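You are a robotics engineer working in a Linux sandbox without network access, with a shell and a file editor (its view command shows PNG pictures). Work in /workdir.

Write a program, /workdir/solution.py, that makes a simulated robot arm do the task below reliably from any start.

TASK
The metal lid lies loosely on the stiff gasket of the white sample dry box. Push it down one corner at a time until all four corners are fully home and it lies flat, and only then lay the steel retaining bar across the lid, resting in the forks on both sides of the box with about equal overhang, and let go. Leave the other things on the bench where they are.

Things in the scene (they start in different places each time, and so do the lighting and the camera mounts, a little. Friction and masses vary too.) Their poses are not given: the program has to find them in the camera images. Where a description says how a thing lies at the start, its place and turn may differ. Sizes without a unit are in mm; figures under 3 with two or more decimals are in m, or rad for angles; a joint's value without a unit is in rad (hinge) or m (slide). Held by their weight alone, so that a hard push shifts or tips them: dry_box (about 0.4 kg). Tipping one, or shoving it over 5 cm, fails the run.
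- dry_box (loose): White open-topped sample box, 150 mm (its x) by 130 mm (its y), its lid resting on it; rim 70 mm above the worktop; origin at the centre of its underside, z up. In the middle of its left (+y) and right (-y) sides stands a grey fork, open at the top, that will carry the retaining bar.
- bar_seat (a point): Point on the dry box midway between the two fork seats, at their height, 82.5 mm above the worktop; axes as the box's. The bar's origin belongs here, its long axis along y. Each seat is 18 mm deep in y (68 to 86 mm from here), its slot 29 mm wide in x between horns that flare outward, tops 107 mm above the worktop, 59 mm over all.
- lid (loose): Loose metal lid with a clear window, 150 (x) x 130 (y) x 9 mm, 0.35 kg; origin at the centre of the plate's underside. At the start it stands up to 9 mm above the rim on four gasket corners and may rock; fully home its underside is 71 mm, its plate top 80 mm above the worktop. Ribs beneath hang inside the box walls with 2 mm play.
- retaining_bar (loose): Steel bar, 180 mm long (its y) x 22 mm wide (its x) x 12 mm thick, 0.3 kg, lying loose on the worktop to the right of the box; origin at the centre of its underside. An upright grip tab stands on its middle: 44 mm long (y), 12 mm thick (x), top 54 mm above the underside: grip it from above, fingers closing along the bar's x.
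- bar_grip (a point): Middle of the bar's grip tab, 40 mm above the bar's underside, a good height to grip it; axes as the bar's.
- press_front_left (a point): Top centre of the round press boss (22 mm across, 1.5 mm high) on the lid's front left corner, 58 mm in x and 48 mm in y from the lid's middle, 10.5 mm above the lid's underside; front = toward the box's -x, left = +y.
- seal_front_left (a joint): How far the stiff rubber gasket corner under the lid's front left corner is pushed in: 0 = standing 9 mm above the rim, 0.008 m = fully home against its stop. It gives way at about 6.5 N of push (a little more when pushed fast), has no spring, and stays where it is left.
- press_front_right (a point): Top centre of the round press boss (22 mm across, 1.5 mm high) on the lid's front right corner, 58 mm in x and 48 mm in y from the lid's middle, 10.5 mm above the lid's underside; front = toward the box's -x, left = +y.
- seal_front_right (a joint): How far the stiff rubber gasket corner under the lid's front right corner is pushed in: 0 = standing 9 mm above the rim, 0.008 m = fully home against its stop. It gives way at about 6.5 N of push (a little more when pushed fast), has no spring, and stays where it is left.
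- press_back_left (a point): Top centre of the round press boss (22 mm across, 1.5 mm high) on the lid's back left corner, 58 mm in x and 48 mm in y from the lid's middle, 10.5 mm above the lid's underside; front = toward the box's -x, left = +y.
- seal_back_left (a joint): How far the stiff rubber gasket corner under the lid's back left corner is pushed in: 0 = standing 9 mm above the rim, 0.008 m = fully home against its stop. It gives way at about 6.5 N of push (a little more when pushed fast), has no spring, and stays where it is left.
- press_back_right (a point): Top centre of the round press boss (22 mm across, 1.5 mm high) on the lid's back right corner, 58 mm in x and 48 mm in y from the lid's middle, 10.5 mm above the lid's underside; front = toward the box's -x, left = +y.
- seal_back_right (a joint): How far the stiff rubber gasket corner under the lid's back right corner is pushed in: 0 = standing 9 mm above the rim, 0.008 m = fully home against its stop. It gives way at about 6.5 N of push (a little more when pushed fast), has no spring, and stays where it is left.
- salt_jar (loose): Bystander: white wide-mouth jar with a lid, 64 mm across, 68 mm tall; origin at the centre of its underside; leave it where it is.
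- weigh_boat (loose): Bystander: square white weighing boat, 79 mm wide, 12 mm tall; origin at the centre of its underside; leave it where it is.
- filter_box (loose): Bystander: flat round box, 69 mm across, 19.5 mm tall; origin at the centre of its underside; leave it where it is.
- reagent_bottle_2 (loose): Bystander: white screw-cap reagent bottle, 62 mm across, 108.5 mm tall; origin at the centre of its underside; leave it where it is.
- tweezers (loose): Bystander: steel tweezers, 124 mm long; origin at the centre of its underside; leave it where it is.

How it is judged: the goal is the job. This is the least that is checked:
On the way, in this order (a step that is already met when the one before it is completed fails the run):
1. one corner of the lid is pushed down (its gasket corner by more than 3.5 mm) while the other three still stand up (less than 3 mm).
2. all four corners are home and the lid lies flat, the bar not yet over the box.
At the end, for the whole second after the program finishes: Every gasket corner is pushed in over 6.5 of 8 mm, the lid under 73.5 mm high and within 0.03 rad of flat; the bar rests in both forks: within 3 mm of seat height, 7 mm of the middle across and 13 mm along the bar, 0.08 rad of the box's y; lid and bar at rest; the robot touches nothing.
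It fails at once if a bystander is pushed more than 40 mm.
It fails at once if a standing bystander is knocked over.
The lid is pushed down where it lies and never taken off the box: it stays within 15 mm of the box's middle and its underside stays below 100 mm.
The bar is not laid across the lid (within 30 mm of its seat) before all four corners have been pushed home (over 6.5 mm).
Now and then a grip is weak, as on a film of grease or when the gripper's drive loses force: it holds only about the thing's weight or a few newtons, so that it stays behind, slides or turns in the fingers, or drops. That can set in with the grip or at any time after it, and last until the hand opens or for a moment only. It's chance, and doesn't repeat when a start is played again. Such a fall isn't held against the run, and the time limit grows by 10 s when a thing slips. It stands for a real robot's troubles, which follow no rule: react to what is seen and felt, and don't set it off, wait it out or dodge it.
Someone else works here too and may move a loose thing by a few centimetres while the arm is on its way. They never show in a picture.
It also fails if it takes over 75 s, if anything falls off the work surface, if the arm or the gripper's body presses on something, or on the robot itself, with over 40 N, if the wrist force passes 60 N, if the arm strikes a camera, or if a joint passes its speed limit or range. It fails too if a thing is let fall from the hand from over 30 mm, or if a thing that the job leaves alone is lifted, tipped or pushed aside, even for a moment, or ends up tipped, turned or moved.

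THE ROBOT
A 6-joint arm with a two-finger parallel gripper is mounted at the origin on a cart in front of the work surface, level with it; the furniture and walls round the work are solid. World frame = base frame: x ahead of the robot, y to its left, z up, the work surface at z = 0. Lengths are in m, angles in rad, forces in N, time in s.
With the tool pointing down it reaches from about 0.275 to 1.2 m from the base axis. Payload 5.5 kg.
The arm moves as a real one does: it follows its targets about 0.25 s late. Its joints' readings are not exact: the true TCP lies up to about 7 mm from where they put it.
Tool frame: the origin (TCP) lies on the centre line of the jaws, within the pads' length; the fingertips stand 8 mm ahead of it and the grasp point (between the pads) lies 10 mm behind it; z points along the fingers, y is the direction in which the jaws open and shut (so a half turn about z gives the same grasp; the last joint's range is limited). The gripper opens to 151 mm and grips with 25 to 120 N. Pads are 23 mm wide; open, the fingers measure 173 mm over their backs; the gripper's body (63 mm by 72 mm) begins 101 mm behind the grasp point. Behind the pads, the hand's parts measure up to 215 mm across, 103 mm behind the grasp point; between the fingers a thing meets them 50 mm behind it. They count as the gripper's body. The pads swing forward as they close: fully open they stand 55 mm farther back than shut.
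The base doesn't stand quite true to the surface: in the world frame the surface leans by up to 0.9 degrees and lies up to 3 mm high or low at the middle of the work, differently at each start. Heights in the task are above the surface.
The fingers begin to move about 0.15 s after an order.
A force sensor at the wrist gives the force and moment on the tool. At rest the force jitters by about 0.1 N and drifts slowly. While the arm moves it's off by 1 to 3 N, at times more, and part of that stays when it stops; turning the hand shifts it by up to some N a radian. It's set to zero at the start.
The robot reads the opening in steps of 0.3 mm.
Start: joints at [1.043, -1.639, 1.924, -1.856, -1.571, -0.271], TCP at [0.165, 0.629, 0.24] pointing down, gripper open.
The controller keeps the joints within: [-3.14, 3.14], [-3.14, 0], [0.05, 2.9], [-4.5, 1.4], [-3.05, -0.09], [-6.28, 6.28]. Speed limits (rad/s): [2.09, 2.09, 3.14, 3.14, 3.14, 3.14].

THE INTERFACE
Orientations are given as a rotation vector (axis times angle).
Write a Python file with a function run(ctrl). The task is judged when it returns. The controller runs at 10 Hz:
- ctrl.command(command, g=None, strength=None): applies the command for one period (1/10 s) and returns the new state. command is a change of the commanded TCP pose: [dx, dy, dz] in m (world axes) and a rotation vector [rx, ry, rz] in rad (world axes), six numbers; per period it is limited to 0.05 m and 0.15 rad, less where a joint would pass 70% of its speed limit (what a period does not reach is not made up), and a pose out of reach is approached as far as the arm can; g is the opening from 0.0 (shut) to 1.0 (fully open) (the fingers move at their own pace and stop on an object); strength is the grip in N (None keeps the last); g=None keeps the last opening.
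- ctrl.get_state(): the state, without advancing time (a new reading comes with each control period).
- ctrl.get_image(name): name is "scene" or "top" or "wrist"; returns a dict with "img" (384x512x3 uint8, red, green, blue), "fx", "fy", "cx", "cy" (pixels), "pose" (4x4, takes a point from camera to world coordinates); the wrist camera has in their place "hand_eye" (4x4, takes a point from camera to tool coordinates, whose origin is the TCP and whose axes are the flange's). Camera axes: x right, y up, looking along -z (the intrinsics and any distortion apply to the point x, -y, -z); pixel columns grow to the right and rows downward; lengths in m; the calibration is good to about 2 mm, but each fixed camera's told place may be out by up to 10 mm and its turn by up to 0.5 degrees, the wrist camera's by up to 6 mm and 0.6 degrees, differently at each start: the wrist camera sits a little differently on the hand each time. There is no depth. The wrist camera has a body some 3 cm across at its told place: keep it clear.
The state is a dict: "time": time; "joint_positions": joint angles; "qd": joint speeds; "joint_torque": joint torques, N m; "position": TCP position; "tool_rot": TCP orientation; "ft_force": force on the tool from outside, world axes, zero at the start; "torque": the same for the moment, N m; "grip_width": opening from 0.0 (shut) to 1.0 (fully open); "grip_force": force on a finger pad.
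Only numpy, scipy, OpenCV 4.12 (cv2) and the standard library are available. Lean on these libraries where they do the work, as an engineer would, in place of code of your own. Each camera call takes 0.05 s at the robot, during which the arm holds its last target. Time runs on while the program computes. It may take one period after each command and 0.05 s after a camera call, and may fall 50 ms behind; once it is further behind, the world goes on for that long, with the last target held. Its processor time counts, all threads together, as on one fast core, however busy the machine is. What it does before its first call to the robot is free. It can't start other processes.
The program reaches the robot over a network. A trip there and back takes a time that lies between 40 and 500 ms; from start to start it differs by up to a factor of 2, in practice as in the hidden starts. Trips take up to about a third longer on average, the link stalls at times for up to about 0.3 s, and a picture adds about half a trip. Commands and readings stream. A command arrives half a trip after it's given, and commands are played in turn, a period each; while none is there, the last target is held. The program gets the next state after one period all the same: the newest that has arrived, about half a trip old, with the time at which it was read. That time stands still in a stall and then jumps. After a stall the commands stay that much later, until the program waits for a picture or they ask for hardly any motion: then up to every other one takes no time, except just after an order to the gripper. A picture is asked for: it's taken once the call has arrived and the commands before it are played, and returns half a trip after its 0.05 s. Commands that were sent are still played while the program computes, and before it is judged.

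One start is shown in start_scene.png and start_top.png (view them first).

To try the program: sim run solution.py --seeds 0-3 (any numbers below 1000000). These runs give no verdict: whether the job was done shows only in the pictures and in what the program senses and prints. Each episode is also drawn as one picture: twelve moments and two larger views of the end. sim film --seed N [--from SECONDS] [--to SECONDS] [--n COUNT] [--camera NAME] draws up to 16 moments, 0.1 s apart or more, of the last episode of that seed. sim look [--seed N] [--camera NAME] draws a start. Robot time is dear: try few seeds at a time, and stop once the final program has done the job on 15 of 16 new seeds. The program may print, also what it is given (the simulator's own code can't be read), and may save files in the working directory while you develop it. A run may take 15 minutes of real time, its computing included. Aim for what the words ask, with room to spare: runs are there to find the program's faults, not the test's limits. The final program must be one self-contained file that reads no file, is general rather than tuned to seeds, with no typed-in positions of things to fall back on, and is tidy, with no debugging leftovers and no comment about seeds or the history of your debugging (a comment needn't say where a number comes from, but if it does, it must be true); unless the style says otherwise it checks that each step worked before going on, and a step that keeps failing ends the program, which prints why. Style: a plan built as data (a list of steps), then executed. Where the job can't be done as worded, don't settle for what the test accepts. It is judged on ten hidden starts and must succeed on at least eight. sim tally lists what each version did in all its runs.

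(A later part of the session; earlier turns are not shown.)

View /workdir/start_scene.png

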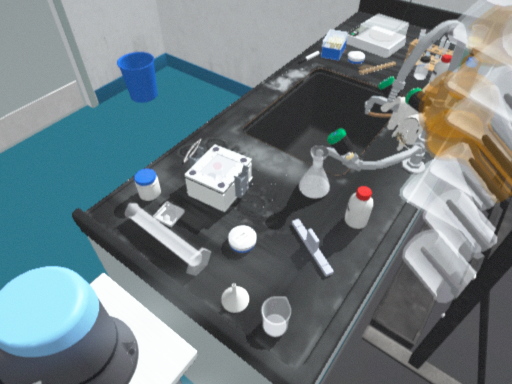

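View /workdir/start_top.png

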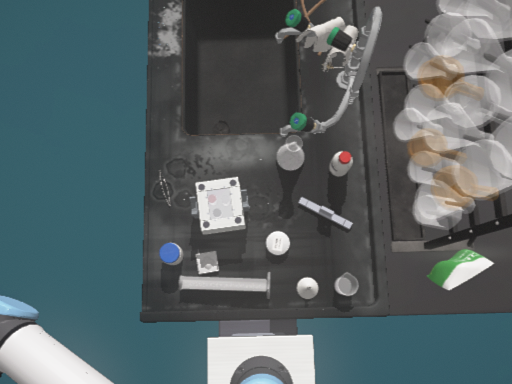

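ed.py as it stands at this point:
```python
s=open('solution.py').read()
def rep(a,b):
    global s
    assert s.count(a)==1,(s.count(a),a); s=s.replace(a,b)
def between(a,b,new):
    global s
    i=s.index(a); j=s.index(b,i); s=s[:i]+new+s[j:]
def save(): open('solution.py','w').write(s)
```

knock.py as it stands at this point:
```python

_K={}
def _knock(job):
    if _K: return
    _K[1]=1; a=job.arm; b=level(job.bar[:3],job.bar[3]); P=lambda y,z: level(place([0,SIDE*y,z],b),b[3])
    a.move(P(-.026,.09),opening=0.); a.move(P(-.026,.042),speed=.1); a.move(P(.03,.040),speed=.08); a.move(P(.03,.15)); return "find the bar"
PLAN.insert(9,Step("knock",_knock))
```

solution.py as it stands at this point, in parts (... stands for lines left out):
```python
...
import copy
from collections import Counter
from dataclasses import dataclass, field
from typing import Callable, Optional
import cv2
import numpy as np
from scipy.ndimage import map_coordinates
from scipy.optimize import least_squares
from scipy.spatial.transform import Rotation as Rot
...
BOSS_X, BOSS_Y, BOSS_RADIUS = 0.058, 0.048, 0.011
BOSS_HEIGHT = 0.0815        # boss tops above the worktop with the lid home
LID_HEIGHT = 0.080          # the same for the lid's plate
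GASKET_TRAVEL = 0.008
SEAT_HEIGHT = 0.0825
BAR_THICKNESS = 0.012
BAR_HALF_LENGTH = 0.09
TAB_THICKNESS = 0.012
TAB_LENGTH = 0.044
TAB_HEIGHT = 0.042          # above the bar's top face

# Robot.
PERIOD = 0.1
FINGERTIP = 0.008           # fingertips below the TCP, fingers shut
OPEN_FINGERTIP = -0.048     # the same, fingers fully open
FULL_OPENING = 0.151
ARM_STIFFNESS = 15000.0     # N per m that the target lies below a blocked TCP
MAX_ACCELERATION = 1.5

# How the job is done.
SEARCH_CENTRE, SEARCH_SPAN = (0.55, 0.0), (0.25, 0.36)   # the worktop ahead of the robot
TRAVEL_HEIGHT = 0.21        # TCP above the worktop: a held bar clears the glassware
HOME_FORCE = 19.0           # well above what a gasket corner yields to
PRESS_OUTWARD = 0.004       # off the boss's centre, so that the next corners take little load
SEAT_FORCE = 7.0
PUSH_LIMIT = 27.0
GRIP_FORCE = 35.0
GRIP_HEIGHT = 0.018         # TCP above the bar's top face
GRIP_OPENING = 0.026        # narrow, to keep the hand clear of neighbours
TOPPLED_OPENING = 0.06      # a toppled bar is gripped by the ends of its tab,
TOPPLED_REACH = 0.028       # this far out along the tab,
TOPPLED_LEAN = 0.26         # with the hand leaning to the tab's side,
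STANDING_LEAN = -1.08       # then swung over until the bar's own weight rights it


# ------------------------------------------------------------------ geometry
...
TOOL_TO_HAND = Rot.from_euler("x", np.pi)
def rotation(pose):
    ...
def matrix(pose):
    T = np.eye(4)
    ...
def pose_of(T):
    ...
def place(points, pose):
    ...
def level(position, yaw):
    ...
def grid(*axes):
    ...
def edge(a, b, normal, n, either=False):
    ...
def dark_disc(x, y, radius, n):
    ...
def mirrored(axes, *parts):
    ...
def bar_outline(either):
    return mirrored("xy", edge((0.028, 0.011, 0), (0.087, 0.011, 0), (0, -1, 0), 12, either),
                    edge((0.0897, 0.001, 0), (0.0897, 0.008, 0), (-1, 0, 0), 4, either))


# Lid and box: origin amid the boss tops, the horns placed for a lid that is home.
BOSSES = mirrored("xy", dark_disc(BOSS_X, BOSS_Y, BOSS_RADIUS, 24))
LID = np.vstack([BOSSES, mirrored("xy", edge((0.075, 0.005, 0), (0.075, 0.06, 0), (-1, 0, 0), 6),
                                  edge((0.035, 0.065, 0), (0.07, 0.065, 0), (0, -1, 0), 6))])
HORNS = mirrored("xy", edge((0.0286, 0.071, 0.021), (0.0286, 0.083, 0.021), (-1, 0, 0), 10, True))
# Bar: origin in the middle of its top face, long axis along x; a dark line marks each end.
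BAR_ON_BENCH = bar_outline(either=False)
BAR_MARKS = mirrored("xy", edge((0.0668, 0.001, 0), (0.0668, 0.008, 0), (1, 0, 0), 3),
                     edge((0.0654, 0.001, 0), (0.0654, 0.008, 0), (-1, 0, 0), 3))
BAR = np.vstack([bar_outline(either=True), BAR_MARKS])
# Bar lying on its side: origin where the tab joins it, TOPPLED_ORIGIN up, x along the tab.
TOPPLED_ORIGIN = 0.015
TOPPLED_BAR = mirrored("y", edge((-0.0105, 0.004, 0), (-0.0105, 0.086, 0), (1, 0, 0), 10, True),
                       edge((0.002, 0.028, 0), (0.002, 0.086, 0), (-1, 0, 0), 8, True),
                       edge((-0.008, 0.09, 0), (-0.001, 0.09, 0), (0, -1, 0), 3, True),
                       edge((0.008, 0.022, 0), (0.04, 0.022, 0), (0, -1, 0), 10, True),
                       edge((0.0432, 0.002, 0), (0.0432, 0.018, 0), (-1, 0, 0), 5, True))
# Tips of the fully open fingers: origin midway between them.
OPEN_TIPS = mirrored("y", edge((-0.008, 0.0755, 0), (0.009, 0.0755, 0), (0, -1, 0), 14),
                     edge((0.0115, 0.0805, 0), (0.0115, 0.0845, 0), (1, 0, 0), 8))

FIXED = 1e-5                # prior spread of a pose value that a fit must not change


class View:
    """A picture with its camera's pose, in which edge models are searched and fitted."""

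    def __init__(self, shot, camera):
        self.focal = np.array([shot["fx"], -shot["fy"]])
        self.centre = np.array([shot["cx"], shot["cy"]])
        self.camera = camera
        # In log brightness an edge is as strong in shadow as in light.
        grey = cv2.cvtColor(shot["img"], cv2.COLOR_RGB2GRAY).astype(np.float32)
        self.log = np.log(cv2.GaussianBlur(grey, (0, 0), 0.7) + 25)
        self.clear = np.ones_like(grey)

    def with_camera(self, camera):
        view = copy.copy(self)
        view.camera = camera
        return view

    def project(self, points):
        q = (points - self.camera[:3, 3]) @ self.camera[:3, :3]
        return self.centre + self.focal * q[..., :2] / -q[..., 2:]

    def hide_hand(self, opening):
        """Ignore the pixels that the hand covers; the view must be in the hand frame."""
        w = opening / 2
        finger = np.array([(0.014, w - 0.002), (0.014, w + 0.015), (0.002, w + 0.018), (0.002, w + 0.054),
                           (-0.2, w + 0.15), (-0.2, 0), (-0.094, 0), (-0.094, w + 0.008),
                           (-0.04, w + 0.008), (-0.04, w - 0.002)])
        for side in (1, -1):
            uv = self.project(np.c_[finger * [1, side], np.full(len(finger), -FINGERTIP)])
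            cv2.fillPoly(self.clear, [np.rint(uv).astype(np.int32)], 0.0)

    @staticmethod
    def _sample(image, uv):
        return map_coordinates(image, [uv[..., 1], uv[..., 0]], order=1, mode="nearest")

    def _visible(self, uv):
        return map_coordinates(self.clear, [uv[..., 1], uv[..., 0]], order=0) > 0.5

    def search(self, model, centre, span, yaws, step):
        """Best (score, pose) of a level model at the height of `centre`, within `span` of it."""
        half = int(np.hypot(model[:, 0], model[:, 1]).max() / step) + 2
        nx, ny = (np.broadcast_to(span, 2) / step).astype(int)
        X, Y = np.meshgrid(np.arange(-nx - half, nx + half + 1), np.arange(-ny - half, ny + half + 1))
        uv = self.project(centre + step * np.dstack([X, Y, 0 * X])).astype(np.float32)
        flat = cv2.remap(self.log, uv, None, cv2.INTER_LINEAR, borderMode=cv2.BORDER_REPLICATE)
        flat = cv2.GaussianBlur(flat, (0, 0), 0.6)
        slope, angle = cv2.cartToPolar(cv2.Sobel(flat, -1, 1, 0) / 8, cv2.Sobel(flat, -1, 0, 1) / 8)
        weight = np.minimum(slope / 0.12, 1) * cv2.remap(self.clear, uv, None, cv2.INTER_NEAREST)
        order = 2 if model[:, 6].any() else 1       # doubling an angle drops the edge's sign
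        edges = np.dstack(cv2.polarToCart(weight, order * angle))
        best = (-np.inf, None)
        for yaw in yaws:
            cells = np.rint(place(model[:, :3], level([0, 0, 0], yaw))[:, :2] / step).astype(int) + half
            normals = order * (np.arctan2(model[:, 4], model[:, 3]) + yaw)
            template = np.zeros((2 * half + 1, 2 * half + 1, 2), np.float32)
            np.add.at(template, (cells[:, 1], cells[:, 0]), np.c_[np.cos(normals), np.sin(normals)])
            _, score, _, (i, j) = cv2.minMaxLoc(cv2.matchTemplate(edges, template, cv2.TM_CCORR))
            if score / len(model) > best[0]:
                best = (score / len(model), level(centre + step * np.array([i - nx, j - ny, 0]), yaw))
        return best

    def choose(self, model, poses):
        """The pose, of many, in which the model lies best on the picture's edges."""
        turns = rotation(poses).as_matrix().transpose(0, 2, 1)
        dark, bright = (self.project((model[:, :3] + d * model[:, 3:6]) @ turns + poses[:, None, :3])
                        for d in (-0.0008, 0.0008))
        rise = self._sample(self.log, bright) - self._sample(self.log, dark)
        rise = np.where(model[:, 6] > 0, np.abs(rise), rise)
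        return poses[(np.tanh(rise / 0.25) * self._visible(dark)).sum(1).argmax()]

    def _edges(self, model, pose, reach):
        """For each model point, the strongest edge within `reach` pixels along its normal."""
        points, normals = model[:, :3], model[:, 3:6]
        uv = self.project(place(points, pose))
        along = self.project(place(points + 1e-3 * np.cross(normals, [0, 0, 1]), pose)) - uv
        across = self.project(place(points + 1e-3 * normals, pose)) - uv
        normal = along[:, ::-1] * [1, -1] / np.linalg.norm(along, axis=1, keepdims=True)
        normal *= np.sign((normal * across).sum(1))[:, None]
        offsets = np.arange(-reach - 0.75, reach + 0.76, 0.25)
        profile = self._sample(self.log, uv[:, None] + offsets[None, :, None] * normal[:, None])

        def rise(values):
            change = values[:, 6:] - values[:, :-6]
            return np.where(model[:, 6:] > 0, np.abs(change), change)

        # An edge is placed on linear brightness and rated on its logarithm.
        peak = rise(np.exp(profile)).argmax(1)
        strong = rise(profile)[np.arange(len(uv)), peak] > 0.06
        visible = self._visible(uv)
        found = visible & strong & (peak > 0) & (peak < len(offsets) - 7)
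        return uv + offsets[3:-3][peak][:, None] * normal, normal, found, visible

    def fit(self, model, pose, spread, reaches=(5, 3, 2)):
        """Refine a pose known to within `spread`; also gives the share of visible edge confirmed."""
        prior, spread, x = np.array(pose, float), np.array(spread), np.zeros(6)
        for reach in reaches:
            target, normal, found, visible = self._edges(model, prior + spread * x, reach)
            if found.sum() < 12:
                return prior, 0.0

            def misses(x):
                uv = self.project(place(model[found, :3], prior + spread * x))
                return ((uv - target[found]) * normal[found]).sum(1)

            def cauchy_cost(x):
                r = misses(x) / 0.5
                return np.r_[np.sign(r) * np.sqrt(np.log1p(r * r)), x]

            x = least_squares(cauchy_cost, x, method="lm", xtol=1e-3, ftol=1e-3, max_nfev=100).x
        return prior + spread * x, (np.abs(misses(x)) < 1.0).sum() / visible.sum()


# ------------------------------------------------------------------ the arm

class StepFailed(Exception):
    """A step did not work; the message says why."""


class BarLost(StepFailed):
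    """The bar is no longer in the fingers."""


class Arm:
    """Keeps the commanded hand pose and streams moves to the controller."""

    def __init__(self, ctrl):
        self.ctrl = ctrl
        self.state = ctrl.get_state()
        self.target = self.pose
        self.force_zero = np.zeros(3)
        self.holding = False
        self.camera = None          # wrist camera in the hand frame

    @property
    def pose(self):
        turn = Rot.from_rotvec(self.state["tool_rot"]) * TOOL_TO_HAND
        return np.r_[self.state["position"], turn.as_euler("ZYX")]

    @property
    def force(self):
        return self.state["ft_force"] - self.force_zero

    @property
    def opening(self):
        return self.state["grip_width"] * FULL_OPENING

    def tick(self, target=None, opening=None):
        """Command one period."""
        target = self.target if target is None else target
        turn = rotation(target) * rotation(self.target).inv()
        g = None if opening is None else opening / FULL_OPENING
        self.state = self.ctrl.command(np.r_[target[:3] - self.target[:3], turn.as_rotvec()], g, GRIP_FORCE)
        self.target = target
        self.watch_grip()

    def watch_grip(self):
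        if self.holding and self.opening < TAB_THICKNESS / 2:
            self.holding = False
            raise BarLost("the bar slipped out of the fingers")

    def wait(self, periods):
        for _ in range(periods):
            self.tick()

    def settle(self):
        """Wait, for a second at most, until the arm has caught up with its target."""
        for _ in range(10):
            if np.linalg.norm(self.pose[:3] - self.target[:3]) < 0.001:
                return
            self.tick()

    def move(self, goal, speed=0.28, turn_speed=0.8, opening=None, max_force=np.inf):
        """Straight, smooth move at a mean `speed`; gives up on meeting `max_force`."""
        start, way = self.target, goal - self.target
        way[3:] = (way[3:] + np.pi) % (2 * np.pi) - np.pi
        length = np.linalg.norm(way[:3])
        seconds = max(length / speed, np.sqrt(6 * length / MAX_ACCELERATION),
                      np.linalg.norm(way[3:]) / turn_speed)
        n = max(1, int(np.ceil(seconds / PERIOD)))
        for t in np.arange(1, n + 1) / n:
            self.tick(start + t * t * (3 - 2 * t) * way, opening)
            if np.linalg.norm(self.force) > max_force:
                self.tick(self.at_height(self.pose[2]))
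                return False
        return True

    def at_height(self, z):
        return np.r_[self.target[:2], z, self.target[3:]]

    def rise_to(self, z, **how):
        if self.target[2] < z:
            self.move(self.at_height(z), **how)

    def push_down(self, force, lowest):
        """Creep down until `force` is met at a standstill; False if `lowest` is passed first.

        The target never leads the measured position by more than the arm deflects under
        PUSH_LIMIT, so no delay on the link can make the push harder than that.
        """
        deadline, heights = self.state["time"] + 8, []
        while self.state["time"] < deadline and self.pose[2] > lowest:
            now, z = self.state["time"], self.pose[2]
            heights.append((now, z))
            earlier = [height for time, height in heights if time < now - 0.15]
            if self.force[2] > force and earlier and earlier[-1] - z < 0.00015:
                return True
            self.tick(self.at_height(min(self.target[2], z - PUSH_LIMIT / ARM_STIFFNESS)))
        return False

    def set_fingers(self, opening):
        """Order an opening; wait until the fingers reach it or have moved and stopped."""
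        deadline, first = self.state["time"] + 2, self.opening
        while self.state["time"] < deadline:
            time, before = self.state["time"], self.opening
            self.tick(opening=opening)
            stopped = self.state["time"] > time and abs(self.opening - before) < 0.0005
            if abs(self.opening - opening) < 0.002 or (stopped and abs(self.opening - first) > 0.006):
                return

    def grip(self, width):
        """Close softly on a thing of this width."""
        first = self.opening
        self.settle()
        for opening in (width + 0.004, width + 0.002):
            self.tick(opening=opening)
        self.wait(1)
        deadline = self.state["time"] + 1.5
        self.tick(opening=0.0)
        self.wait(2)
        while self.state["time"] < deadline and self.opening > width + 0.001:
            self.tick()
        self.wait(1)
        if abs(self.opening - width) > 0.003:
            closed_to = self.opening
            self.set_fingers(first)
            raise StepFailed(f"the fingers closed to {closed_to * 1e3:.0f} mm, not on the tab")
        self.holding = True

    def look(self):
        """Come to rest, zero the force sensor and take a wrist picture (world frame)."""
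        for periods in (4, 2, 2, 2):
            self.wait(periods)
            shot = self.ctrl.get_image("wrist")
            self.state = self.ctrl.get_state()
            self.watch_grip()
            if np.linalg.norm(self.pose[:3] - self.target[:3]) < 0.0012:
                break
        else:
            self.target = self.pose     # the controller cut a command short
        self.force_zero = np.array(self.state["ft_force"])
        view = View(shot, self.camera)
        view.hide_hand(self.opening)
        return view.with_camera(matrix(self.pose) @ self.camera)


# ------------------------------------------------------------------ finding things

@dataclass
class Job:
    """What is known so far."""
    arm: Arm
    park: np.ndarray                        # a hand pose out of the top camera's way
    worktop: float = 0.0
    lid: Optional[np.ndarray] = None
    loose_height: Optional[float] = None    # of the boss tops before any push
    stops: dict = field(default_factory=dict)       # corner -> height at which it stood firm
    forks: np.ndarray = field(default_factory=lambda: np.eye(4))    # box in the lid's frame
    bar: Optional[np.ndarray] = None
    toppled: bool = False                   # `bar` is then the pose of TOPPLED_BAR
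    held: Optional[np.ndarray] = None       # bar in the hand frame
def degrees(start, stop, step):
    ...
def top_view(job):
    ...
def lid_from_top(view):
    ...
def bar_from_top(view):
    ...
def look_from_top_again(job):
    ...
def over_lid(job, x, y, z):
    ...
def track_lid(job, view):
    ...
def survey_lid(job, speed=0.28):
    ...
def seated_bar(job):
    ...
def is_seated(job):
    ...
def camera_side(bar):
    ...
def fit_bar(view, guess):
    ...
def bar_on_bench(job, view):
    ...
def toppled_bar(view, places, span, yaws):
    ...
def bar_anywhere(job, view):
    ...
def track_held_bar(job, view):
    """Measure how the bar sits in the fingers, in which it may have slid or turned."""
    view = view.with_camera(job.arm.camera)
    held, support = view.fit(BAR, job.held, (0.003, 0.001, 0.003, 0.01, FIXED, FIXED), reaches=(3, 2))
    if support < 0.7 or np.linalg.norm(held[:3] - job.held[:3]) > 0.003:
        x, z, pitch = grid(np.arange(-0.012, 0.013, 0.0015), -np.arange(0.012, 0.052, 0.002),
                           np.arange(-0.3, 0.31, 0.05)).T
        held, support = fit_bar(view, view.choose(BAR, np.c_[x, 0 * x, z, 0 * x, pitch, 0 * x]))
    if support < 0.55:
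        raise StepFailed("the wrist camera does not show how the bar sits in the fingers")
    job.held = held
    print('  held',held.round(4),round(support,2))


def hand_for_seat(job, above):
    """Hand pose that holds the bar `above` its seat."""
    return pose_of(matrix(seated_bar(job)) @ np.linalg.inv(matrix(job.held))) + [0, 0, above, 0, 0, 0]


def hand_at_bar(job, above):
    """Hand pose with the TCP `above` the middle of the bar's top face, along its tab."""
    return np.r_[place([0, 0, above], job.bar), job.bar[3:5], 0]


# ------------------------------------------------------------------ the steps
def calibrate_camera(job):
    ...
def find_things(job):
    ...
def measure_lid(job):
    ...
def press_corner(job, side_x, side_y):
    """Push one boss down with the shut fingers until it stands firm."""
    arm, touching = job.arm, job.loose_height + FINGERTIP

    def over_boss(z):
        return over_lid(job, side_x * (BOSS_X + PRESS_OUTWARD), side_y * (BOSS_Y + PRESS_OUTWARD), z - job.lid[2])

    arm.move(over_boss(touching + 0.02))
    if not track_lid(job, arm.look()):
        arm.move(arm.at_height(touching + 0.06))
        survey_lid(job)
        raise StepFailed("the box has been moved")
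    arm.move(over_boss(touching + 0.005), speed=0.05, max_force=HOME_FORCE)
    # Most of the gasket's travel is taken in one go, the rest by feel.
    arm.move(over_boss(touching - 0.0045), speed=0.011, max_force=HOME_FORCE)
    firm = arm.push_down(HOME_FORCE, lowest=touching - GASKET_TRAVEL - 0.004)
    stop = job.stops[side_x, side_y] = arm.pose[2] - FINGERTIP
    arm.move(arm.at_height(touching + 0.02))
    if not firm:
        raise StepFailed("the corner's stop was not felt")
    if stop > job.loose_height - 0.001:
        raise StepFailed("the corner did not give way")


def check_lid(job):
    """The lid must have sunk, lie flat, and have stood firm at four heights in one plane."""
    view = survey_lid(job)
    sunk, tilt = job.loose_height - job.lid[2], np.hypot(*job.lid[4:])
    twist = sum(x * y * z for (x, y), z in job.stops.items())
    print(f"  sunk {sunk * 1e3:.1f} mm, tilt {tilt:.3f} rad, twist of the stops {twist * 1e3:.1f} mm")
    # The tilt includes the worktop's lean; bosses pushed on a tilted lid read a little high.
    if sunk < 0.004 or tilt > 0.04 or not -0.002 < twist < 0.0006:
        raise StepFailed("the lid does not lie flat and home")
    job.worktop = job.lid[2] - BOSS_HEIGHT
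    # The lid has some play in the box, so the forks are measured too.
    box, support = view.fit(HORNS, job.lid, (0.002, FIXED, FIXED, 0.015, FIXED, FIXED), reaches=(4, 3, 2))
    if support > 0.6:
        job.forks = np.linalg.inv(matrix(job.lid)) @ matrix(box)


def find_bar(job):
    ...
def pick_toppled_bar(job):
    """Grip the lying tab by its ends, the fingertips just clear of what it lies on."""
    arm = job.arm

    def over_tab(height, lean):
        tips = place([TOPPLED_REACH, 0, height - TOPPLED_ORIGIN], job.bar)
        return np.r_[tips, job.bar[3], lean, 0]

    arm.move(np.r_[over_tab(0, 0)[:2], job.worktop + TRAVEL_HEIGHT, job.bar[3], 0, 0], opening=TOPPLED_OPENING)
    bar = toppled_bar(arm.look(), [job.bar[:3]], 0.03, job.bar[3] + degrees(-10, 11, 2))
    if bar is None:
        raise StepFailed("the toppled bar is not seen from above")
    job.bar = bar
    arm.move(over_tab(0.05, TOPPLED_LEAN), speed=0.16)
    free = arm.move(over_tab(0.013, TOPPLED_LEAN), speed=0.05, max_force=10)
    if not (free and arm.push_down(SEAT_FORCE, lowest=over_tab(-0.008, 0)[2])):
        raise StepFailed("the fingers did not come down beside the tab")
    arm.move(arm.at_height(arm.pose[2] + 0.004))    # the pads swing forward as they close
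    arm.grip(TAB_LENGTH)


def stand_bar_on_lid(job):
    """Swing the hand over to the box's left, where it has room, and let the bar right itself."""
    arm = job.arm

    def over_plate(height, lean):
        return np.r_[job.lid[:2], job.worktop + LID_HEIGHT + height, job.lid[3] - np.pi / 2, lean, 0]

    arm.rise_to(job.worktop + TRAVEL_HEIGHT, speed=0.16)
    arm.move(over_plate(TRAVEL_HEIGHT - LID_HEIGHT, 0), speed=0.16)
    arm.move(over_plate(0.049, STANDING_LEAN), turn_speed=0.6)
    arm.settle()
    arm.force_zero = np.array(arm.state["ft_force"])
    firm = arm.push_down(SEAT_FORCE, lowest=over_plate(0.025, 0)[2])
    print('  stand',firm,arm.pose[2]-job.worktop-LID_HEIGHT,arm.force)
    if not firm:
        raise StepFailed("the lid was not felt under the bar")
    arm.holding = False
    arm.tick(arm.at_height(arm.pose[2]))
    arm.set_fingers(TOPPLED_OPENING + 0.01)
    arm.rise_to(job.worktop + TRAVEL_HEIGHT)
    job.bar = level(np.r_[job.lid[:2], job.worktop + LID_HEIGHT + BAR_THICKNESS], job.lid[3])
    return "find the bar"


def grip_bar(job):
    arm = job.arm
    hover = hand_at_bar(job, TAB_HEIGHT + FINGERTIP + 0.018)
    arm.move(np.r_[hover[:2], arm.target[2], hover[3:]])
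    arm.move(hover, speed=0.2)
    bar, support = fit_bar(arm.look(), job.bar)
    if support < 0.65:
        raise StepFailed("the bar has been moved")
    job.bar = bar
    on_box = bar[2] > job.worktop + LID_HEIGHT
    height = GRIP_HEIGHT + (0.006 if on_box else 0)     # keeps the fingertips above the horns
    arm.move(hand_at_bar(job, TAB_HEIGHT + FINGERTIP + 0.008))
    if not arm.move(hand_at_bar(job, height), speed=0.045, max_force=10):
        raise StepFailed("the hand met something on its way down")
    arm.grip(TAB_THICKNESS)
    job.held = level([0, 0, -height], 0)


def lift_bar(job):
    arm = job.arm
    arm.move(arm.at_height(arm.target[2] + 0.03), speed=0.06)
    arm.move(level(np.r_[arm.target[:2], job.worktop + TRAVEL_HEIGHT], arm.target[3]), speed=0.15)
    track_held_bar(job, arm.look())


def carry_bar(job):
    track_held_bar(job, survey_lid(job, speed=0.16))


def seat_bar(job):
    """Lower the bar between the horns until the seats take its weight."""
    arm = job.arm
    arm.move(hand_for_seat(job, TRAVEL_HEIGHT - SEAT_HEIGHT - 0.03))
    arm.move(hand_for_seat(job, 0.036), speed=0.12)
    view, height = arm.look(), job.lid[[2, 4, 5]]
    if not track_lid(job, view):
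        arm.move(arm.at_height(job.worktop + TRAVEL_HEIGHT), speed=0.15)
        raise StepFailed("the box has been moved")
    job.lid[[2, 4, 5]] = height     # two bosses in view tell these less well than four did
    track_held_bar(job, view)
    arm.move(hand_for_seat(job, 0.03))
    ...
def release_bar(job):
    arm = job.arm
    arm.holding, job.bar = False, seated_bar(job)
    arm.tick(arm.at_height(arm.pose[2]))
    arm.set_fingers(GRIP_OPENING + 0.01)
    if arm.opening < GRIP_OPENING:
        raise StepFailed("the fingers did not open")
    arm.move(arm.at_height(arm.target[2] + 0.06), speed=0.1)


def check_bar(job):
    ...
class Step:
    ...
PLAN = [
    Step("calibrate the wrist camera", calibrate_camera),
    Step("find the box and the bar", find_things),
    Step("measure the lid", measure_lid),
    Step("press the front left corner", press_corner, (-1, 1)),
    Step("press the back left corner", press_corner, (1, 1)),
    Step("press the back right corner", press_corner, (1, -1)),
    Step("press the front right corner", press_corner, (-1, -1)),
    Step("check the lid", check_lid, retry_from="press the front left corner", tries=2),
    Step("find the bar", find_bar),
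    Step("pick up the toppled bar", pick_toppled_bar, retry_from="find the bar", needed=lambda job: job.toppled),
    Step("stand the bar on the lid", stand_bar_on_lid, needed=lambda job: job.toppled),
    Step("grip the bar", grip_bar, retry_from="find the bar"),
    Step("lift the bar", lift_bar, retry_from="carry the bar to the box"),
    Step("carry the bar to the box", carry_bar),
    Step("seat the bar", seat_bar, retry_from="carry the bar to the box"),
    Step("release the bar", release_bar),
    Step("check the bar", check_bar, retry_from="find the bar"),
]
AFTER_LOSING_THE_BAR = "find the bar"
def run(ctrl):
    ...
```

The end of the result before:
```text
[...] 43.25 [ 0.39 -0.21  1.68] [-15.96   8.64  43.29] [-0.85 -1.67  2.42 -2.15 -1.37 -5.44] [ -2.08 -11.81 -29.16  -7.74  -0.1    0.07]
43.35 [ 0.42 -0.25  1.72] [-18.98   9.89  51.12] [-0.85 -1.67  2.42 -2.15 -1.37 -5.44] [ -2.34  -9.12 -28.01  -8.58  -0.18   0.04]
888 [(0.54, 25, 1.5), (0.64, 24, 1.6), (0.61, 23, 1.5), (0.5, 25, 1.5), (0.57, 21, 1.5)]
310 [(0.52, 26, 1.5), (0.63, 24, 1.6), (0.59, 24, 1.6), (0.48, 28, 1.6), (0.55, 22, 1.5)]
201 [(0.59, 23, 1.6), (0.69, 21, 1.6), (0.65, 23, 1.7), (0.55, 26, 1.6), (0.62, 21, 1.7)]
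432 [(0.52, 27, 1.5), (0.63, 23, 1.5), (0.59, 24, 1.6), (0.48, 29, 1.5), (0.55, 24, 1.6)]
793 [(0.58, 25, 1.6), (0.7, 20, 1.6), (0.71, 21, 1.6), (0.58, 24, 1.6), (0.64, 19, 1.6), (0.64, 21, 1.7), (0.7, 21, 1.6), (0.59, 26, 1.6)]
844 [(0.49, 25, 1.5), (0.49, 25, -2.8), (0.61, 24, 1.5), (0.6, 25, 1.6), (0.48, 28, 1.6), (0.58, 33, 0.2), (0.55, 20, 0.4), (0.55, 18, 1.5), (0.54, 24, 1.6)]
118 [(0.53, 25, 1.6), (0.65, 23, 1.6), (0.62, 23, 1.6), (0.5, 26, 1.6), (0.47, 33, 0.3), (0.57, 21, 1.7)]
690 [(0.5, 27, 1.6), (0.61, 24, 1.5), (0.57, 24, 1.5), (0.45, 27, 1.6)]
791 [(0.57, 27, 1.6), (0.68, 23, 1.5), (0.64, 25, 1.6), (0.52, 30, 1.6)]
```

```bash
cd /workdir; cat > e5.py <<'E'
from ed import *
rep("ARM_STIFFNESS = 15000.0     # N per m that the target lies below a blocked TCP","ARM_STIFFNESS = 9000.0      # about: downward stiffness of the TCP times its reach, N")
rep("SEAT_FORCE = 7.0\nPUSH_LIMIT = 27.0\n","TOUCH_FORCE = 7.0\nBUMP_FORCE = 10.0           # on a move that should be free\n")
import ed; ed.s=ed.s.replace("SEAT_FORCE","TOUCH_FORCE").replace("max_force=10","max_force=BUMP_FORCE")
rep("TOPPLED_OPENING =","DODGE_LEAN = 0.25           # of the hand, away from a neighbour that it has met\nTOPPLED_OPENING =")
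between("    def push_down","    def set_fingers",'''    def push_down(self, force, lowest):
        """Creep down until stopped with `force`, then ease off. Gives that height, None if never.

        The target leads the measured position only a little, so the push cannot run away
        while the readings are late.
        """
        lead = (20 + 0.4 * force) * np.hypot(*self.target[:2]) / ARM_STIFFNESS
        deadline, heights = self.state["time"] + 8, []
        while self.state["time"] < deadline and self.pose[2] > lowest:
            now, z = self.state["time"], self.pose[2]
            heights.append((now, z))
            earlier = [height for time, height in heights if time < now - 0.15]
            standing = earlier and earlier[-1] - z < 0.00015
            if self.force[2] > (force if standing else 1.2 * force):
                self.tick(self.at_height(z + 0.0002))
                return z
            self.tick(self.at_height(min(self.target[2], z - lead)))
        return None

''')
between("    def grip(self","    def look",'''    def grip(self, width):
        """Close softly on a thing of this width."""
        first = self.opening
        self.settle()
        self.tick(opening=width + 0.004)
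        self.wait(2)
        self.tick(opening=0.0)
        deadline = self.state["time"] + 1.5
        while self.state["time"] < deadline and self.opening > width + 0.001:
            self.tick()
        self.wait(3)
        closed_to = self.opening
        if abs(closed_to - width) > 0.003:
            self.set_fingers(first)
            raise StepFailed(f"the fingers closed to {closed_to * 1e3:.0f} mm, not on the tab")
        self.holding = True

''')
rep("touching - 0.0045","touching - 0.004")
between("    firm = arm.push_down(HOME_FORCE","def check_lid",'''    stop = arm.push_down(HOME_FORCE, lowest=touching - GASKET_TRAVEL - 0.004)
    arm.move(arm.at_height(touching + 0.02))
    if stop is None:
        raise StepFailed("the corner's stop was not felt")
    if stop > touching - 0.001:
        raise StepFailed("the corner did not give way")
    job.stops[side_x, side_y] = stop


''')
between("    arm.move(over_tab(0.05,","def stand_bar",'''    arm.move(np.r_[over_tab(0, 0)[:2], arm.target[2], job.bar[3], 0, 0])
    free = (arm.move(over_tab(0.05, TOPPLED_LEAN), speed=0.14, max_force=BUMP_FORCE)
            and arm.move(over_tab(0.011, TOPPLED_LEAN), speed=0.05, max_force=BUMP_FORCE))
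    floor = arm.push_down(TOUCH_FORCE, lowest=over_tab(-0.008, 0)[2]) if free else None
    if floor is None:
        raise StepFailed("the fingers did not come down beside the tab")
    arm.move(arm.at_height(floor + 0.004))      # the pads swing forward as they close
    arm.grip(TAB_LENGTH)


''')
rep('''    firm = arm.push_down(TOUCH_FORCE, lowest=over_plate(0.025, 0)[2])
    print('  stand',firm,arm.pose[2]-job.worktop-LID_HEIGHT,arm.force)
    if not firm:
''','''    stop = arm.push_down(TOUCH_FORCE, lowest=over_plate(0.025, 0)[2])
    print('  stand',arm.pose[2]-job.worktop-LID_HEIGHT,arm.force)
    if stop is None:
''')
rep('''    arm.holding = False
    arm.tick(arm.at_height(arm.pose[2]))
''','''    arm.holding = False
''')
between("def hand_at_bar","\n# ---",'''def hand_at_bar(job, height, back):
    """Hand pose for gripping the tab `height` above the bar's top face, drawn `back` along the fingers."""
    grip = np.r_[place([0, 0, height], job.bar), job.bar[3], job.bar[4] + job.lean, 0]
    return np.r_[place([0, 0, back], grip), grip[3:]]

''')
rep("    held: Optional","    lean: float = 0.0                       # pitch of the hand against the bar\n    held: Optional")
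between("def grip_bar","def carry_bar",'''def grip_bar(job):
    arm = job.arm
    on_box = job.bar[2] > job.worktop + LID_HEIGHT
    height = GRIP_HEIGHT + (0.006 if on_box else 0)     # keeps the fingertips above the horns
    clear = TAB_HEIGHT + FINGERTIP - height             # drawn back this far, they are level with the tab's top
    above = hand_at_bar(job, height, TRAVEL_HEIGHT - BAR_THICKNESS - height)

    def approach(back, speed):
        if not arm.move(hand_at_bar(job, height, back), speed, max_force=BUMP_FORCE):
            job.lean = DODGE_LEAN * np.sign(rotation(above).inv().apply(arm.force)[0])
            arm.move(above)
            raise StepFailed("the hand met something on its way down")

    arm.move(above)
    approach(clear + 0.018, speed=0.11)
    bar, support = fit_bar(arm.look(), job.bar)
    if support < 0.65:
        arm.move(above)
        raise StepFailed("the bar has been moved")
    job.bar = bar
    approach(clear + 0.008, speed=0.05)
    approach(0, speed=0.045)
    job.held = pose_of(np.linalg.inv(matrix(arm.target)) @ matrix(job.bar))
    arm.grip(TAB_THICKNESS)


def lift_bar(job):
    """Draw the bar back along the fingers, the way the hand came, up to the travel height."""
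    arm, grip = job.arm, job.arm.target
    rise = max(job.worktop + TRAVEL_HEIGHT - grip[2], 0.04) / np.cos(grip[4])
    for back, speed in ((0.03, 0.06), (rise, 0.15)):
        arm.move(np.r_[place([0, 0, back], grip), grip[3:]], speed)
    track_held_bar(job, arm.look())


''')
rep('''    firm = arm.push_down(TOUCH_FORCE, lowest=expected - 0.005)
    print(f"  {'firm' if firm else 'soft'} at''','''    arm.push_down(TOUCH_FORCE, lowest=expected - 0.005)     # a weak grip gives way before that force
    print(f"  stopped''')
rep('''    arm.tick(arm.at_height(arm.pose[2]))
    arm.set_fingers(GRIP_OPENING''','''    arm.set_fingers(GRIP_OPENING''')
rep("np.arange(-0.3, 0.31, 0.05)","np.arange(-0.4, 0.41, 0.05)")
rep('''    arm.move(hand_for_seat(job, 0.005), speed=0.025, max_force=TOUCH_FORCE)''','''    arm.move(hand_for_seat(job, 0.005), speed=0.025, max_force=BUMP_FORCE)''')
save()
E
python3 e5.py
(cat solution.py knock.py; echo SIDE=1; cat rec.py) | sed 's/^PLAN.insert(9,Step("knock",_knock))/PLAN.insert(9,Step("knock",_knock,needed=lambda j:not _K))/' > ka.py; sed 's/^SIDE=1/SIDE=-1/' ka.py > kb.py
sim run ka.py --seeds 15 > a.log & sim run kb.py --seeds 18 > b.log; wait; cat a.log b.log
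```

```text
seed 15: stopped at 75.00 s: out of time (75.0 s, 1.47 s of it while the program computed)
  peaks (forces smoothed over 0.04 s; joint_speed as a share of its limit): {'wrist_N': 27.88, 'joint_speed': 0.42}
  printed:
      0.0 s  calibrate the wrist camera
      0.0 s  find the box and the bar
      0.0 s  measure the lid
      4.0 s  press the front left corner
      9.3 s  press the back left corner
     14.3 s  press the back right corner
     19.7 s  press the front right corner
     25.2 s  check the lid
      sunk 6.9 mm, tilt 0.005 rad, twist of the stops -1.1 mm
     26.6 s  find the bar
     29.6 s  knock
     32.3 s  find the bar
     34.0 s  pick up the toppled bar
     46.2 s  stand the bar on the lid
      stand 0.03663359457313865 [-3.069   0.1742 15.3445]
     56.7 s  find the bar
     59.9 s  grip the bar
     65.6 s  lift the bar
      held [ 0.0002 -0.0001 -0.0239 -0.0019 -0.     -0.    ] 0.83
     67.4 s  carry the bar to the box
      held [ 0.0004 -0.0002 -0.0236 -0.0005 -0.      0.    ] 0.88
     70.1 s  seat the bar
      held [ 0.0001 -0.0001 -0.024   0.0008 -0.      0.    ] 0.76
      stopped +1.3 mm from seat height
     74.8 s  release the bar
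    rec 791
seed 15 drawn, picture: /workdir/pics/film_18_15.png
1 run
seed 18: stopped at 36.20 s: the arm or the gripper's body pressed on something with over 40 N (gripper body on iodine_flask_1_c8) (36.2 s, 0.32 s of it while the program computed)
  peaks (forces smoothed over 0.04 s; joint_speed as a share of its limit): {'wrist_N': 40.22, 'joint_speed': 0.43}; upsets: ['retaining_bar was moved 35 mm at 16.9 s']
  printed:
      0.0 s  calibrate the wrist camera
      0.0 s  find the box and the bar
      0.0 s  measure the lid
      4.2 s  press the front left corner
      9.9 s  press the back left corner
     14.9 s  press the back right corner
     20.2 s  press the front right corner
     26.2 s  check the lid
      sunk 6.8 mm, tilt 0.016 rad, twist of the stops -1.2 mm
     27.5 s  find the bar
     29.3 s  knock
     31.9 s  find the bar
     34.1 s  grip the bar
    rec 690
seed 18 drawn, picture: /workdir/pics/film_17_18.png
1 run
```

```bash
cd /workdir; sim film --seed 15 --from 44 --to 60 --n 16; python3 -c "
import pickle,numpy as np
np.set_printoptions(precision=1,suppress=True,linewidth=200)
for k,rs in(('690',[(9.9,15),(35,40)]),('791',[(44,46.5),(51,57)])):
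  I,log=pickle.load(open(f'd/r{k}.pkl','rb')); print(k);  T=np.array([.1651,.6287,.24])+np.cumsum([c[:3] for c,g,s in log],0)
  for t,(c,g,s) in zip(T,log):
    if any(a<s['time']<b for a,b in rs): print('%.2f %.1f %.1f'%(s['time'],t[2]*1e3,s['position'][2]*1e3),g,s['ft_force'],'%.1f %.1f'%(s['grip_width']*151,s['grip_force']))
"; ls -t pics | head -1; cp pics/$(ls -t pics | head -1) m.png
```

View /workdir/m.png

```text
picture: /workdir/pics/part_0_15.png
690
9.94 123.6 102.3 None [ 0.9 -0.7  0.8] 0.0 0.3
10.03 123.6 108.2 None [1.  0.  0.1] 0.0 0.0
10.14 123.6 115.1 None [-0.7  0.1  1.1] 0.0 0.0
10.24 123.6 119.3 None [-0.7  0.2  0.3] -0.0 0.0
10.33 123.6 121.4 None [-2.   0.5 -0.3] -0.0 0.0
10.44 123.6 122.9 None [-1.4 -0.1  1.1] -0.0 0.0
10.54 123.6 123.7 None [0.1 0.5 0.4] -0.0 0.0
10.64 123.6 124.1 None [-1.1  1.  -0.1] 0.0 0.0
10.74 123.6 124.3 None [ 0.2 -0.2  0.5] 0.0 0.0
10.84 123.6 124.3 None [1.3 0.5 0.3] 0.0 0.0
10.94 123.6 124.1 None [ 1.7 -0.8 -0.8] 0.0 0.0
11.04 123.6 123.9 None [ 1.5 -0.6 -0.5] 0.0 0.0
11.14 123.6 123.8 None [ 0.7 -0.4 -0.2] 0.0 0.0
11.43 121.3 123.6 None [-0.  -0.2  0. ] 0.0 0.0
11.53 116.1 123.5 None [-0.2 -0.2  0.1] 0.0 0.0
11.63 111.0 122.5 None [-0.1  0.2  1. ] -0.0 0.0
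11.73 108.6 120.0 None [0.3 0.3 0.7] -0.0 0.0
11.83 108.3 116.4 None [-0.3  0.1  0. ] 0.0 0.0
11.93 107.5 113.0 None [-0.4  0.5 -0.8] 0.0 0.0
12.03 106.3 110.7 None [ 0.  -0.3 -0. ] 0.0 0.0
12.13 104.9 109.2 None [ 0.1 -0.4  0. ] 0.0 0.0
12.23 103.4 107.9 None [ 0.1 -0.6 -0. ] -0.0 0.0
12.33 102.0 106.6 None [-0.3 -0.1 -0. ] -0.0 0.0
12.43 100.8 105.2 None [-0.3  0.4  0.3] 0.0 0.0
12.53 100.0 104.0 None [-2.3  0.2  5.5] 0.0 2.8
12.63 99.6 102.8 None [-2.4  1.3  6.6] 0.0 3.4
12.73 99.6 101.8 None [-1.9  1.4  6.9] 0.0 3.5
12.83 99.6 101.0 None [-1.1  1.4  6.7] 0.0 3.5
12.93 99.2 100.6 None [-1.1  1.6  6.5] 0.0 3.4
13.03 98.8 100.4 None [-1.   1.6  6.9] 0.0 3.4
13.13 98.5 100.1 None [-1.   1.7  7. ] 0.0 3.4
13.22 98.2 99.8 None [-0.7  1.7  7. ] 0.0 3.5
13.33 97.9 99.5 None [-0.7  1.7  7. ] 0.0 3.5
13.36 97.6 99.4 None [-0.7  1.7  7.1] 0.0 3.5
13.53 97.5 98.9 None [-0.4  1.8  7.2] 0.0 3.5
13.63 97.0 98.7 None [-0.7  1.8  7.2] 0.0 3.5
13.72 96.8 98.5 None [-0.9  1.7  7.1] 0.0 3.5
13.83 96.6 98.2 None [-0.5  1.7  7.1] 0.0 3.5
13.93 96.4 98.0 None [-0.8  2.1  8.9] 0.0 4.4
14.03 96.1 97.9 None [-2.3  2.2 12.1] 0.0 6.0
14.13 96.0 97.8 None [-3.8  2.2 15.3] 0.0 7.7
14.23 95.9 97.7 None [-4.3  1.3 18. ] 0.0 8.9
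14.33 95.8 97.6 None [-5.2  1.6 20.2] 0.0 10.1
14.43 95.7 97.5 None [-5.8  1.3 22.3] 0.0 11.0
14.53 97.7 97.5 None [-6.1  1.1 23.7] 0.0 11.8
14.63 101.8 97.5 None [-6.6  1.4 24.9] 0.0 12.4
14.73 110.7 97.6 None [-5.7  0.9 21. ] 0.0 10.6
14.83 119.6 98.1 None [0.5 0.7 5.4] 0.0 2.7
14.93 123.6 99.6 None [-0.3 -0.6 -1.5] 0.0 0.0
35.02 184.5 213.7 None [ 0.3 -0.1  0.7] 26.0 0.0
35.12 169.3 207.4 None [ 0.  -0.4  1. ] 26.0 0.0
35.22 153.2 198.0 None [ 0.7 -0.1  0.8] 26.0 0.0
35.32 137.1 185.9 None [ 0.5 -0.1  0.2] 26.0 0.0
35.42 121.9 172.0 None [ 0.9 -0.8 -0.1] 26.0 0.0
35.51 108.5 158.3 None [-0.4 -1.3 -0.8] 26.0 0.0
35.62 97.9 141.8 None [ 0.5 -1.5 -0.2] 26.0 0.0
35.71 90.8 128.4 None [-0.5 -2.1 -0.1] 26.0 0.0
35.82 88.2 114.3 None [-0.2 -0.8 -1. ] 26.0 0.0
35.92 88.2 103.8 None [ 0.6 -1.2 -0.8] 26.0 0.0
36.02 88.2 97.4 None [-27.  -21.8  20. ] 26.0 0.0
36.11 88.2 92.5 None [-29.4 -23.8   9. ] 26.0 0.0
791
44.02 3.5 4.5 None [-0.5  0.1  0.2] 60.1 0.0
44.13 3.2 4.2 None [-0.   0.1  0.4] 60.1 0.0
44.23 3.0 4.0 None [-0.3  0.2  1.1] 60.1 0.4
44.33 2.7 3.8 None [-1.2  0.7  3.7] 60.1 1.6
44.43 2.5 3.6 None [-2.8  1.4  7.9] 60.1 3.8
44.52 2.4 3.5 None [-4.4  2.2 12.6] 60.1 6.1
44.63 3.7 3.3 None [-6.6  3.5 18.6] 60.1 9.1
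44.73 5.6 3.3 None [-8.5  4.6 23.6] 60.1 11.6
44.83 7.5 3.3 None [-7.9  4.4 21.8] 60.1 10.6
44.92 7.5 3.6 None [-3.2  1.9  7.7] 60.1 3.9
45.03 7.5 4.5 None [ 0.  -0.4 -0.4] 60.1 0.0
45.12 7.5 5.7 None [ 0.  -0.5  0.3] 60.1 0.0
45.23 7.5 6.6 None [-0.1 -0.1  0.1] 60.1 0.0
45.33 7.5 7.1 0.31788079470198677 [-0.2 -0.4 -0.1] 60.1 0.0
45.42 7.5 7.3 None [-0.1 -0.2  0.2] 60.1 0.0
45.52 7.5 7.4 None [-0.2 -0.3  0.2] 60.1 0.0
45.63 7.5 7.5 0.0 [-0.1 -0.1  0.1] 48.6 0.0
45.73 7.5 7.5 None [-0.2 -0.3  0.2] 48.1 0.0
45.83 7.5 7.5 None [-0.3 -0.1  0.2] 48.1 0.0
45.92 7.5 7.8 None [-0.4  0.2  6.4] 42.5 35.0
46.03 7.5 7.8 None [-0.1 -0.1  6.6] 42.5 35.0
46.13 7.5 7.8 None [-0.1 -0.1  6.6] 42.5 35.0
46.23 7.5 7.8 None [-0.2 -0.2  6.6] 42.5 35.0
46.33 11.0 7.8 None [-0.3 -0.3  6.6] 42.5 35.0
46.43 20.6 7.8 None [-0.2 -0.3  6.5] 42.5 35.0
51.03 133.4 147.3 None [-0.5 -0.4 -4.1] 42.2 36.3
51.13 132.7 142.7 None [-0.9 -0.9 -3.7] 42.2 36.3
51.22 132.7 139.4 None [-0.5 -0.2 -2.6] 42.2 36.4
51.33 132.7 136.0 None [-0.2  0.2 -3.7] 42.2 36.4
51.43 132.7 134.2 None [-0.4  0.2 -2.8] 42.2 36.4
51.53 132.7 133.2 None [-0.3  0.2 -2.9] 42.2 36.4
51.62 131.7 132.9 None [-0.7  0.2 -2.9] 42.2 36.4
51.73 131.4 132.7 None [-0.3 -0.1 -2.6] 42.2 36.4
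51.83 131.1 132.5 None [-0.6 -0.1 -2.4] 42.2 36.4
51.93 130.9 132.1 None [-0.6 -0.1 -2.5] 42.2 36.4
52.03 130.5 131.6 None [-0.3 -0.1 -2.4] 42.2 36.4
52.13 130.1 131.3 None [-0.4 -0.1 -2.3] 42.2 36.4
52.22 129.8 131.1 None [-0.4 -0.  -2.5] 42.2 36.4
52.33 129.5 130.7 None [-0.5 -0.  -2.4] 42.2 36.4
52.42 129.1 130.3 None [-0.5  0.2 -2.4] 42.2 36.4
52.53 128.8 129.9 None [-0.7  0.  -2.3] 42.2 36.4
52.63 128.4 129.6 None [-0.4  0.1 -2.3] 42.2 36.4
52.73 128.1 129.3 None [-0.3  0.2 -2.4] 42.2 36.4
52.83 127.8 128.9 None [-0.2  0.1 -2.7] 42.2 36.4
52.93 127.4 128.6 None [-0.3  0.3 -2.3] 42.2 36.4
53.03 127.0 128.2 None [-0.4  0.3 -2.5] 42.2 36.4
53.13 126.7 127.9 None [-0.4  0.4 -2.2] 42.2 36.4
53.23 126.4 127.5 None [-0.5  0.4 -2.3] 42.2 36.4
53.33 126.0 127.2 None [-0.6  0.2 -2.5] 42.2 36.4
53.43 125.7 126.9 None [-0.6 -0.  -2.1] 42.2 36.4
53.53 125.4 126.5 None [-0.6 -0.  -2.5] 42.2 36.4
53.63 125.0 126.2 None [-0.4  0.1 -2.4] 42.2 36.4
53.73 124.6 125.8 None [-0.3  0.  -2.3] 42.2 36.4
53.83 124.3 125.5 None [-0.3 -0.2 -2.5] 42.2 36.4
53.92 124.0 125.2 None [-0.6  0.1 -2.4] 42.2 36.4
54.03 123.7 124.8 None [-0.5 -0.  -2.6] 42.2 36.4
54.13 123.3 124.4 None [-0.6 -0.2 -2.4] 42.2 36.4
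54.23 122.9 124.1 None [-0.4 -0.3 -2.6] 42.2 36.4
54.33 122.6 123.8 None [-0.6 -0.1 -2.3] 42.2 36.4
54.43 122.2 123.4 None [-0.7 -0.4 -2.3] 42.2 36.4
54.52 121.9 123.1 None [-0.5 -0.3 -2.4] 42.2 36.4
54.63 121.6 122.7 None [-0.4 -0.2 -2.1] 42.2 36.4
54.73 121.2 122.4 None [-0.6 -0.2 -2. ] 42.2 36.4
54.83 120.8 122.0 None [-0.3 -0.3 -2.1] 42.2 36.4
54.92 120.5 121.7 None [-0.1 -0.3 -2.1] 42.2 36.4
55.03 120.2 121.4 None [-0.6 -0.2 -2.3] 42.2 36.4
55.13 119.8 121.0 None [-0.4 -0.5 -2.4] 42.2 36.4
55.23 119.5 120.7 None [-0.7 -0.   0. ] 42.2 36.5
55.33 119.2 120.6 None [-1.6  0.2  4.6] 42.2 36.7
55.43 119.1 120.4 None [-2.5  0.3  8.5] 42.2 36.9
55.52 120.6 120.4 None [-3.4  0.4 12.4] 42.2 37.1
55.63 120.6 120.3 0.46357615894039733 [-4.3  0.5 16.2] 42.2 37.2
55.73 120.6 120.3 0.46357615894039733 [-3.7  0.4 14.1] 42.2 37.1
55.83 120.6 120.5 0.46357615894039733 [-2.  -0.1  8.4] 42.2 36.8
55.93 120.6 120.4 0.46357615894039733 [-0.3 -0.2  0.5] 55.3 0.0
56.02 120.6 120.4 0.46357615894039733 [-0.3 -0.1  0.5] 69.3 0.0
56.13 125.8 120.6 None [-0.4 -0.2  0.6] 70.1 0.0
56.23 139.1 120.6 None [-0.1 -0.4  0.7] 70.1 0.0
56.33 157.3 121.1 None [-0.  -0.4  0.3] 70.1 0.0
56.43 177.1 124.5 None [-0.  -0.1 -0.2] 70.1 0.0
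56.52 195.3 131.7 None [ 0.1 -0.4  0.5] 70.1 0.0
56.62 208.6 142.8 None [-0.2 -0.8  0.1] 70.1 0.0
56.73 213.7 159.7 None [ 0.1 -0.8  0.4] 70.1 0.0
56.82 213.7 175.0 0.17218543046357615 [0.3 1.3 1.7] 70.1 0.0
56.93 214.1 192.3 None [ 0.9 -0.4  0.1] 70.1 0.0
part_0_15.png
```

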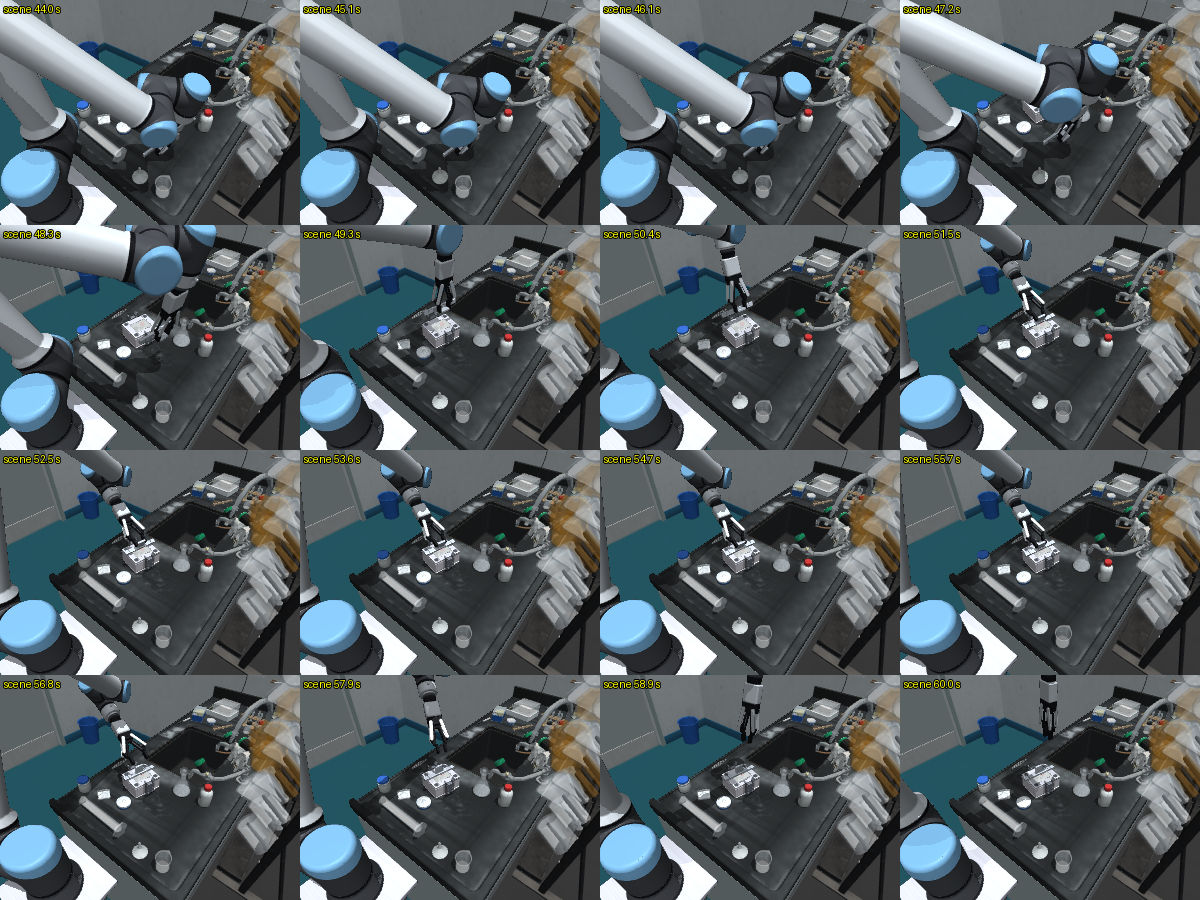

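```bash
cd /workdir; rm -f looks.txt; for s in $(seq 100 199); do sim look --seed $s --camera top >> looks.txt; done; cat > t6.py <<'E'
from solution import *
import pickle
np.set_printoptions(precision=0,suppress=True,linewidth=200)
D=pickle.load(open('d/start_00.pkl','rb'))
F=[f'pics/look_{i}.png' for i in list(range(1,7))+list(range(8,32))]+[l.split()[-1] for l in open('looks.txt')]
S=list(range(1,7))+list(range(10,34))+list(range(100,200))
R=[];crops=[];sc=[]
disc=dark_disc(0,0,.042,40); disc[:,3:6]*=-1
for s,f in zip(S,F):
    c=dict(D['top']); c['img']=cv2.imread(f)[...,::-1].copy(); v=View(c,c['pose'])
    s1,L=v.search(LID,np.r_[SEARCH_CENTRE,.0855],SEARCH_SPAN,degrees(-60,61,4),.003); s2,B=v.search(BAR_ON_BENCH,np.r_[SEARCH_CENTRE,.012],SEARCH_SPAN,degrees(0,180,4),.003)
    sc.append([s1*100,s2*100,*L[:2]*1e3,np.degrees(L[3]),*B[:2]*1e3])
    _,Fl=v.search(disc,np.array([.6,-.17,.008]),.15,[0],.002)
    im=c['img'].astype(int); m=(im[...,0]>140)&(im[...,0]>2*im[...,1]); m[:,400:]=0; y,x=np.nonzero(m)
    d=c['pose'][:3,:3]@[(x.mean()-c['cx'])/c['fx'],-(y.mean()-c['cy'])/c['fy'],-1]; o=c['pose'][:3,3]; Bo=o+d*(.105-o[2])/d[2]
    rel=lambda p:np.abs(rotation(B).inv().apply(p[:3]-B[:3])[:2])*1e3
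    gap=lambda p,r,h:np.linalg.norm(np.maximum(rel(p)-[h,45],0))-r
    R.append([s,gap(Fl,26,31),*rel(Fl),gap(Bo,25,22),*rel(Bo)])
R=np.array(R); print(R[np.argsort(R[:,1])[:14]]); print(R[np.argsort(R[:,4])[:14]]); print(np.min(sc,0),np.max(sc,0))
E
python3 t6.py
```

```text
[[  1.  13.  20.  84. 109. 102. 152.]
 [135.  15.  41.  84.  15.  46.  77.]
 [183.  17.  44.  86. 144. 190.  59.]
 [ 11.  17.  10.  88. 227. 177. 243.]
 [ 21.  27.  50.  95. 114. 161.  39.]
 [122.  30.  54.  95.  27.  61.  79.]
 [190.  33.  67.  92.   7.  10.  77.]
 [154.  37.  44. 107. 110. 157.  16.]
 [ 18.  42.  69. 102.  69.  79. 120.]
 [157.  42.  47. 112.   9.   8.  79.]
 [160.  45.  48. 114.  43.  67.  95.]
 [139.  45.  58. 111.  40.  36. 108.]
 [116.  48.  74. 106. 151. 198.   9.]
 [194.  60.  83. 113.   6.   3.  76.]]
[[194.  60.  83. 113.   6.   3.  76.]
 [190.  33.  67.  92.   7.  10.  77.]
 [157.  42.  47. 112.   9.   8.  79.]
 [135.  15.  41.  84.  15.  46.  77.]
 [  4. 107. 156.  90.  19.  49.  79.]
 [188.  82. 105. 124.  21.   7.  91.]
 [ 12. 128. 185.  28.  26.  18.  96.]
 [122.  30.  54.  95.  27.  61.  79.]
 [139.  45.  58. 111.  40.  36. 108.]
 [160.  45.  48. 114.  43.  67.  95.]
 [176. 122. 179.  37.  45.  83.  79.]
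 [165.  66.  39. 137.  55.   5. 125.]
 [120.  80.  27. 151.  66.  97.  96.]
 [182. 118. 167.  94.  68.  57. 131.]]
[  59.   96.  445.  -45.  -20.  325. -297.] [ 93.  99. 634. 219.  16. 616. -45.]
```

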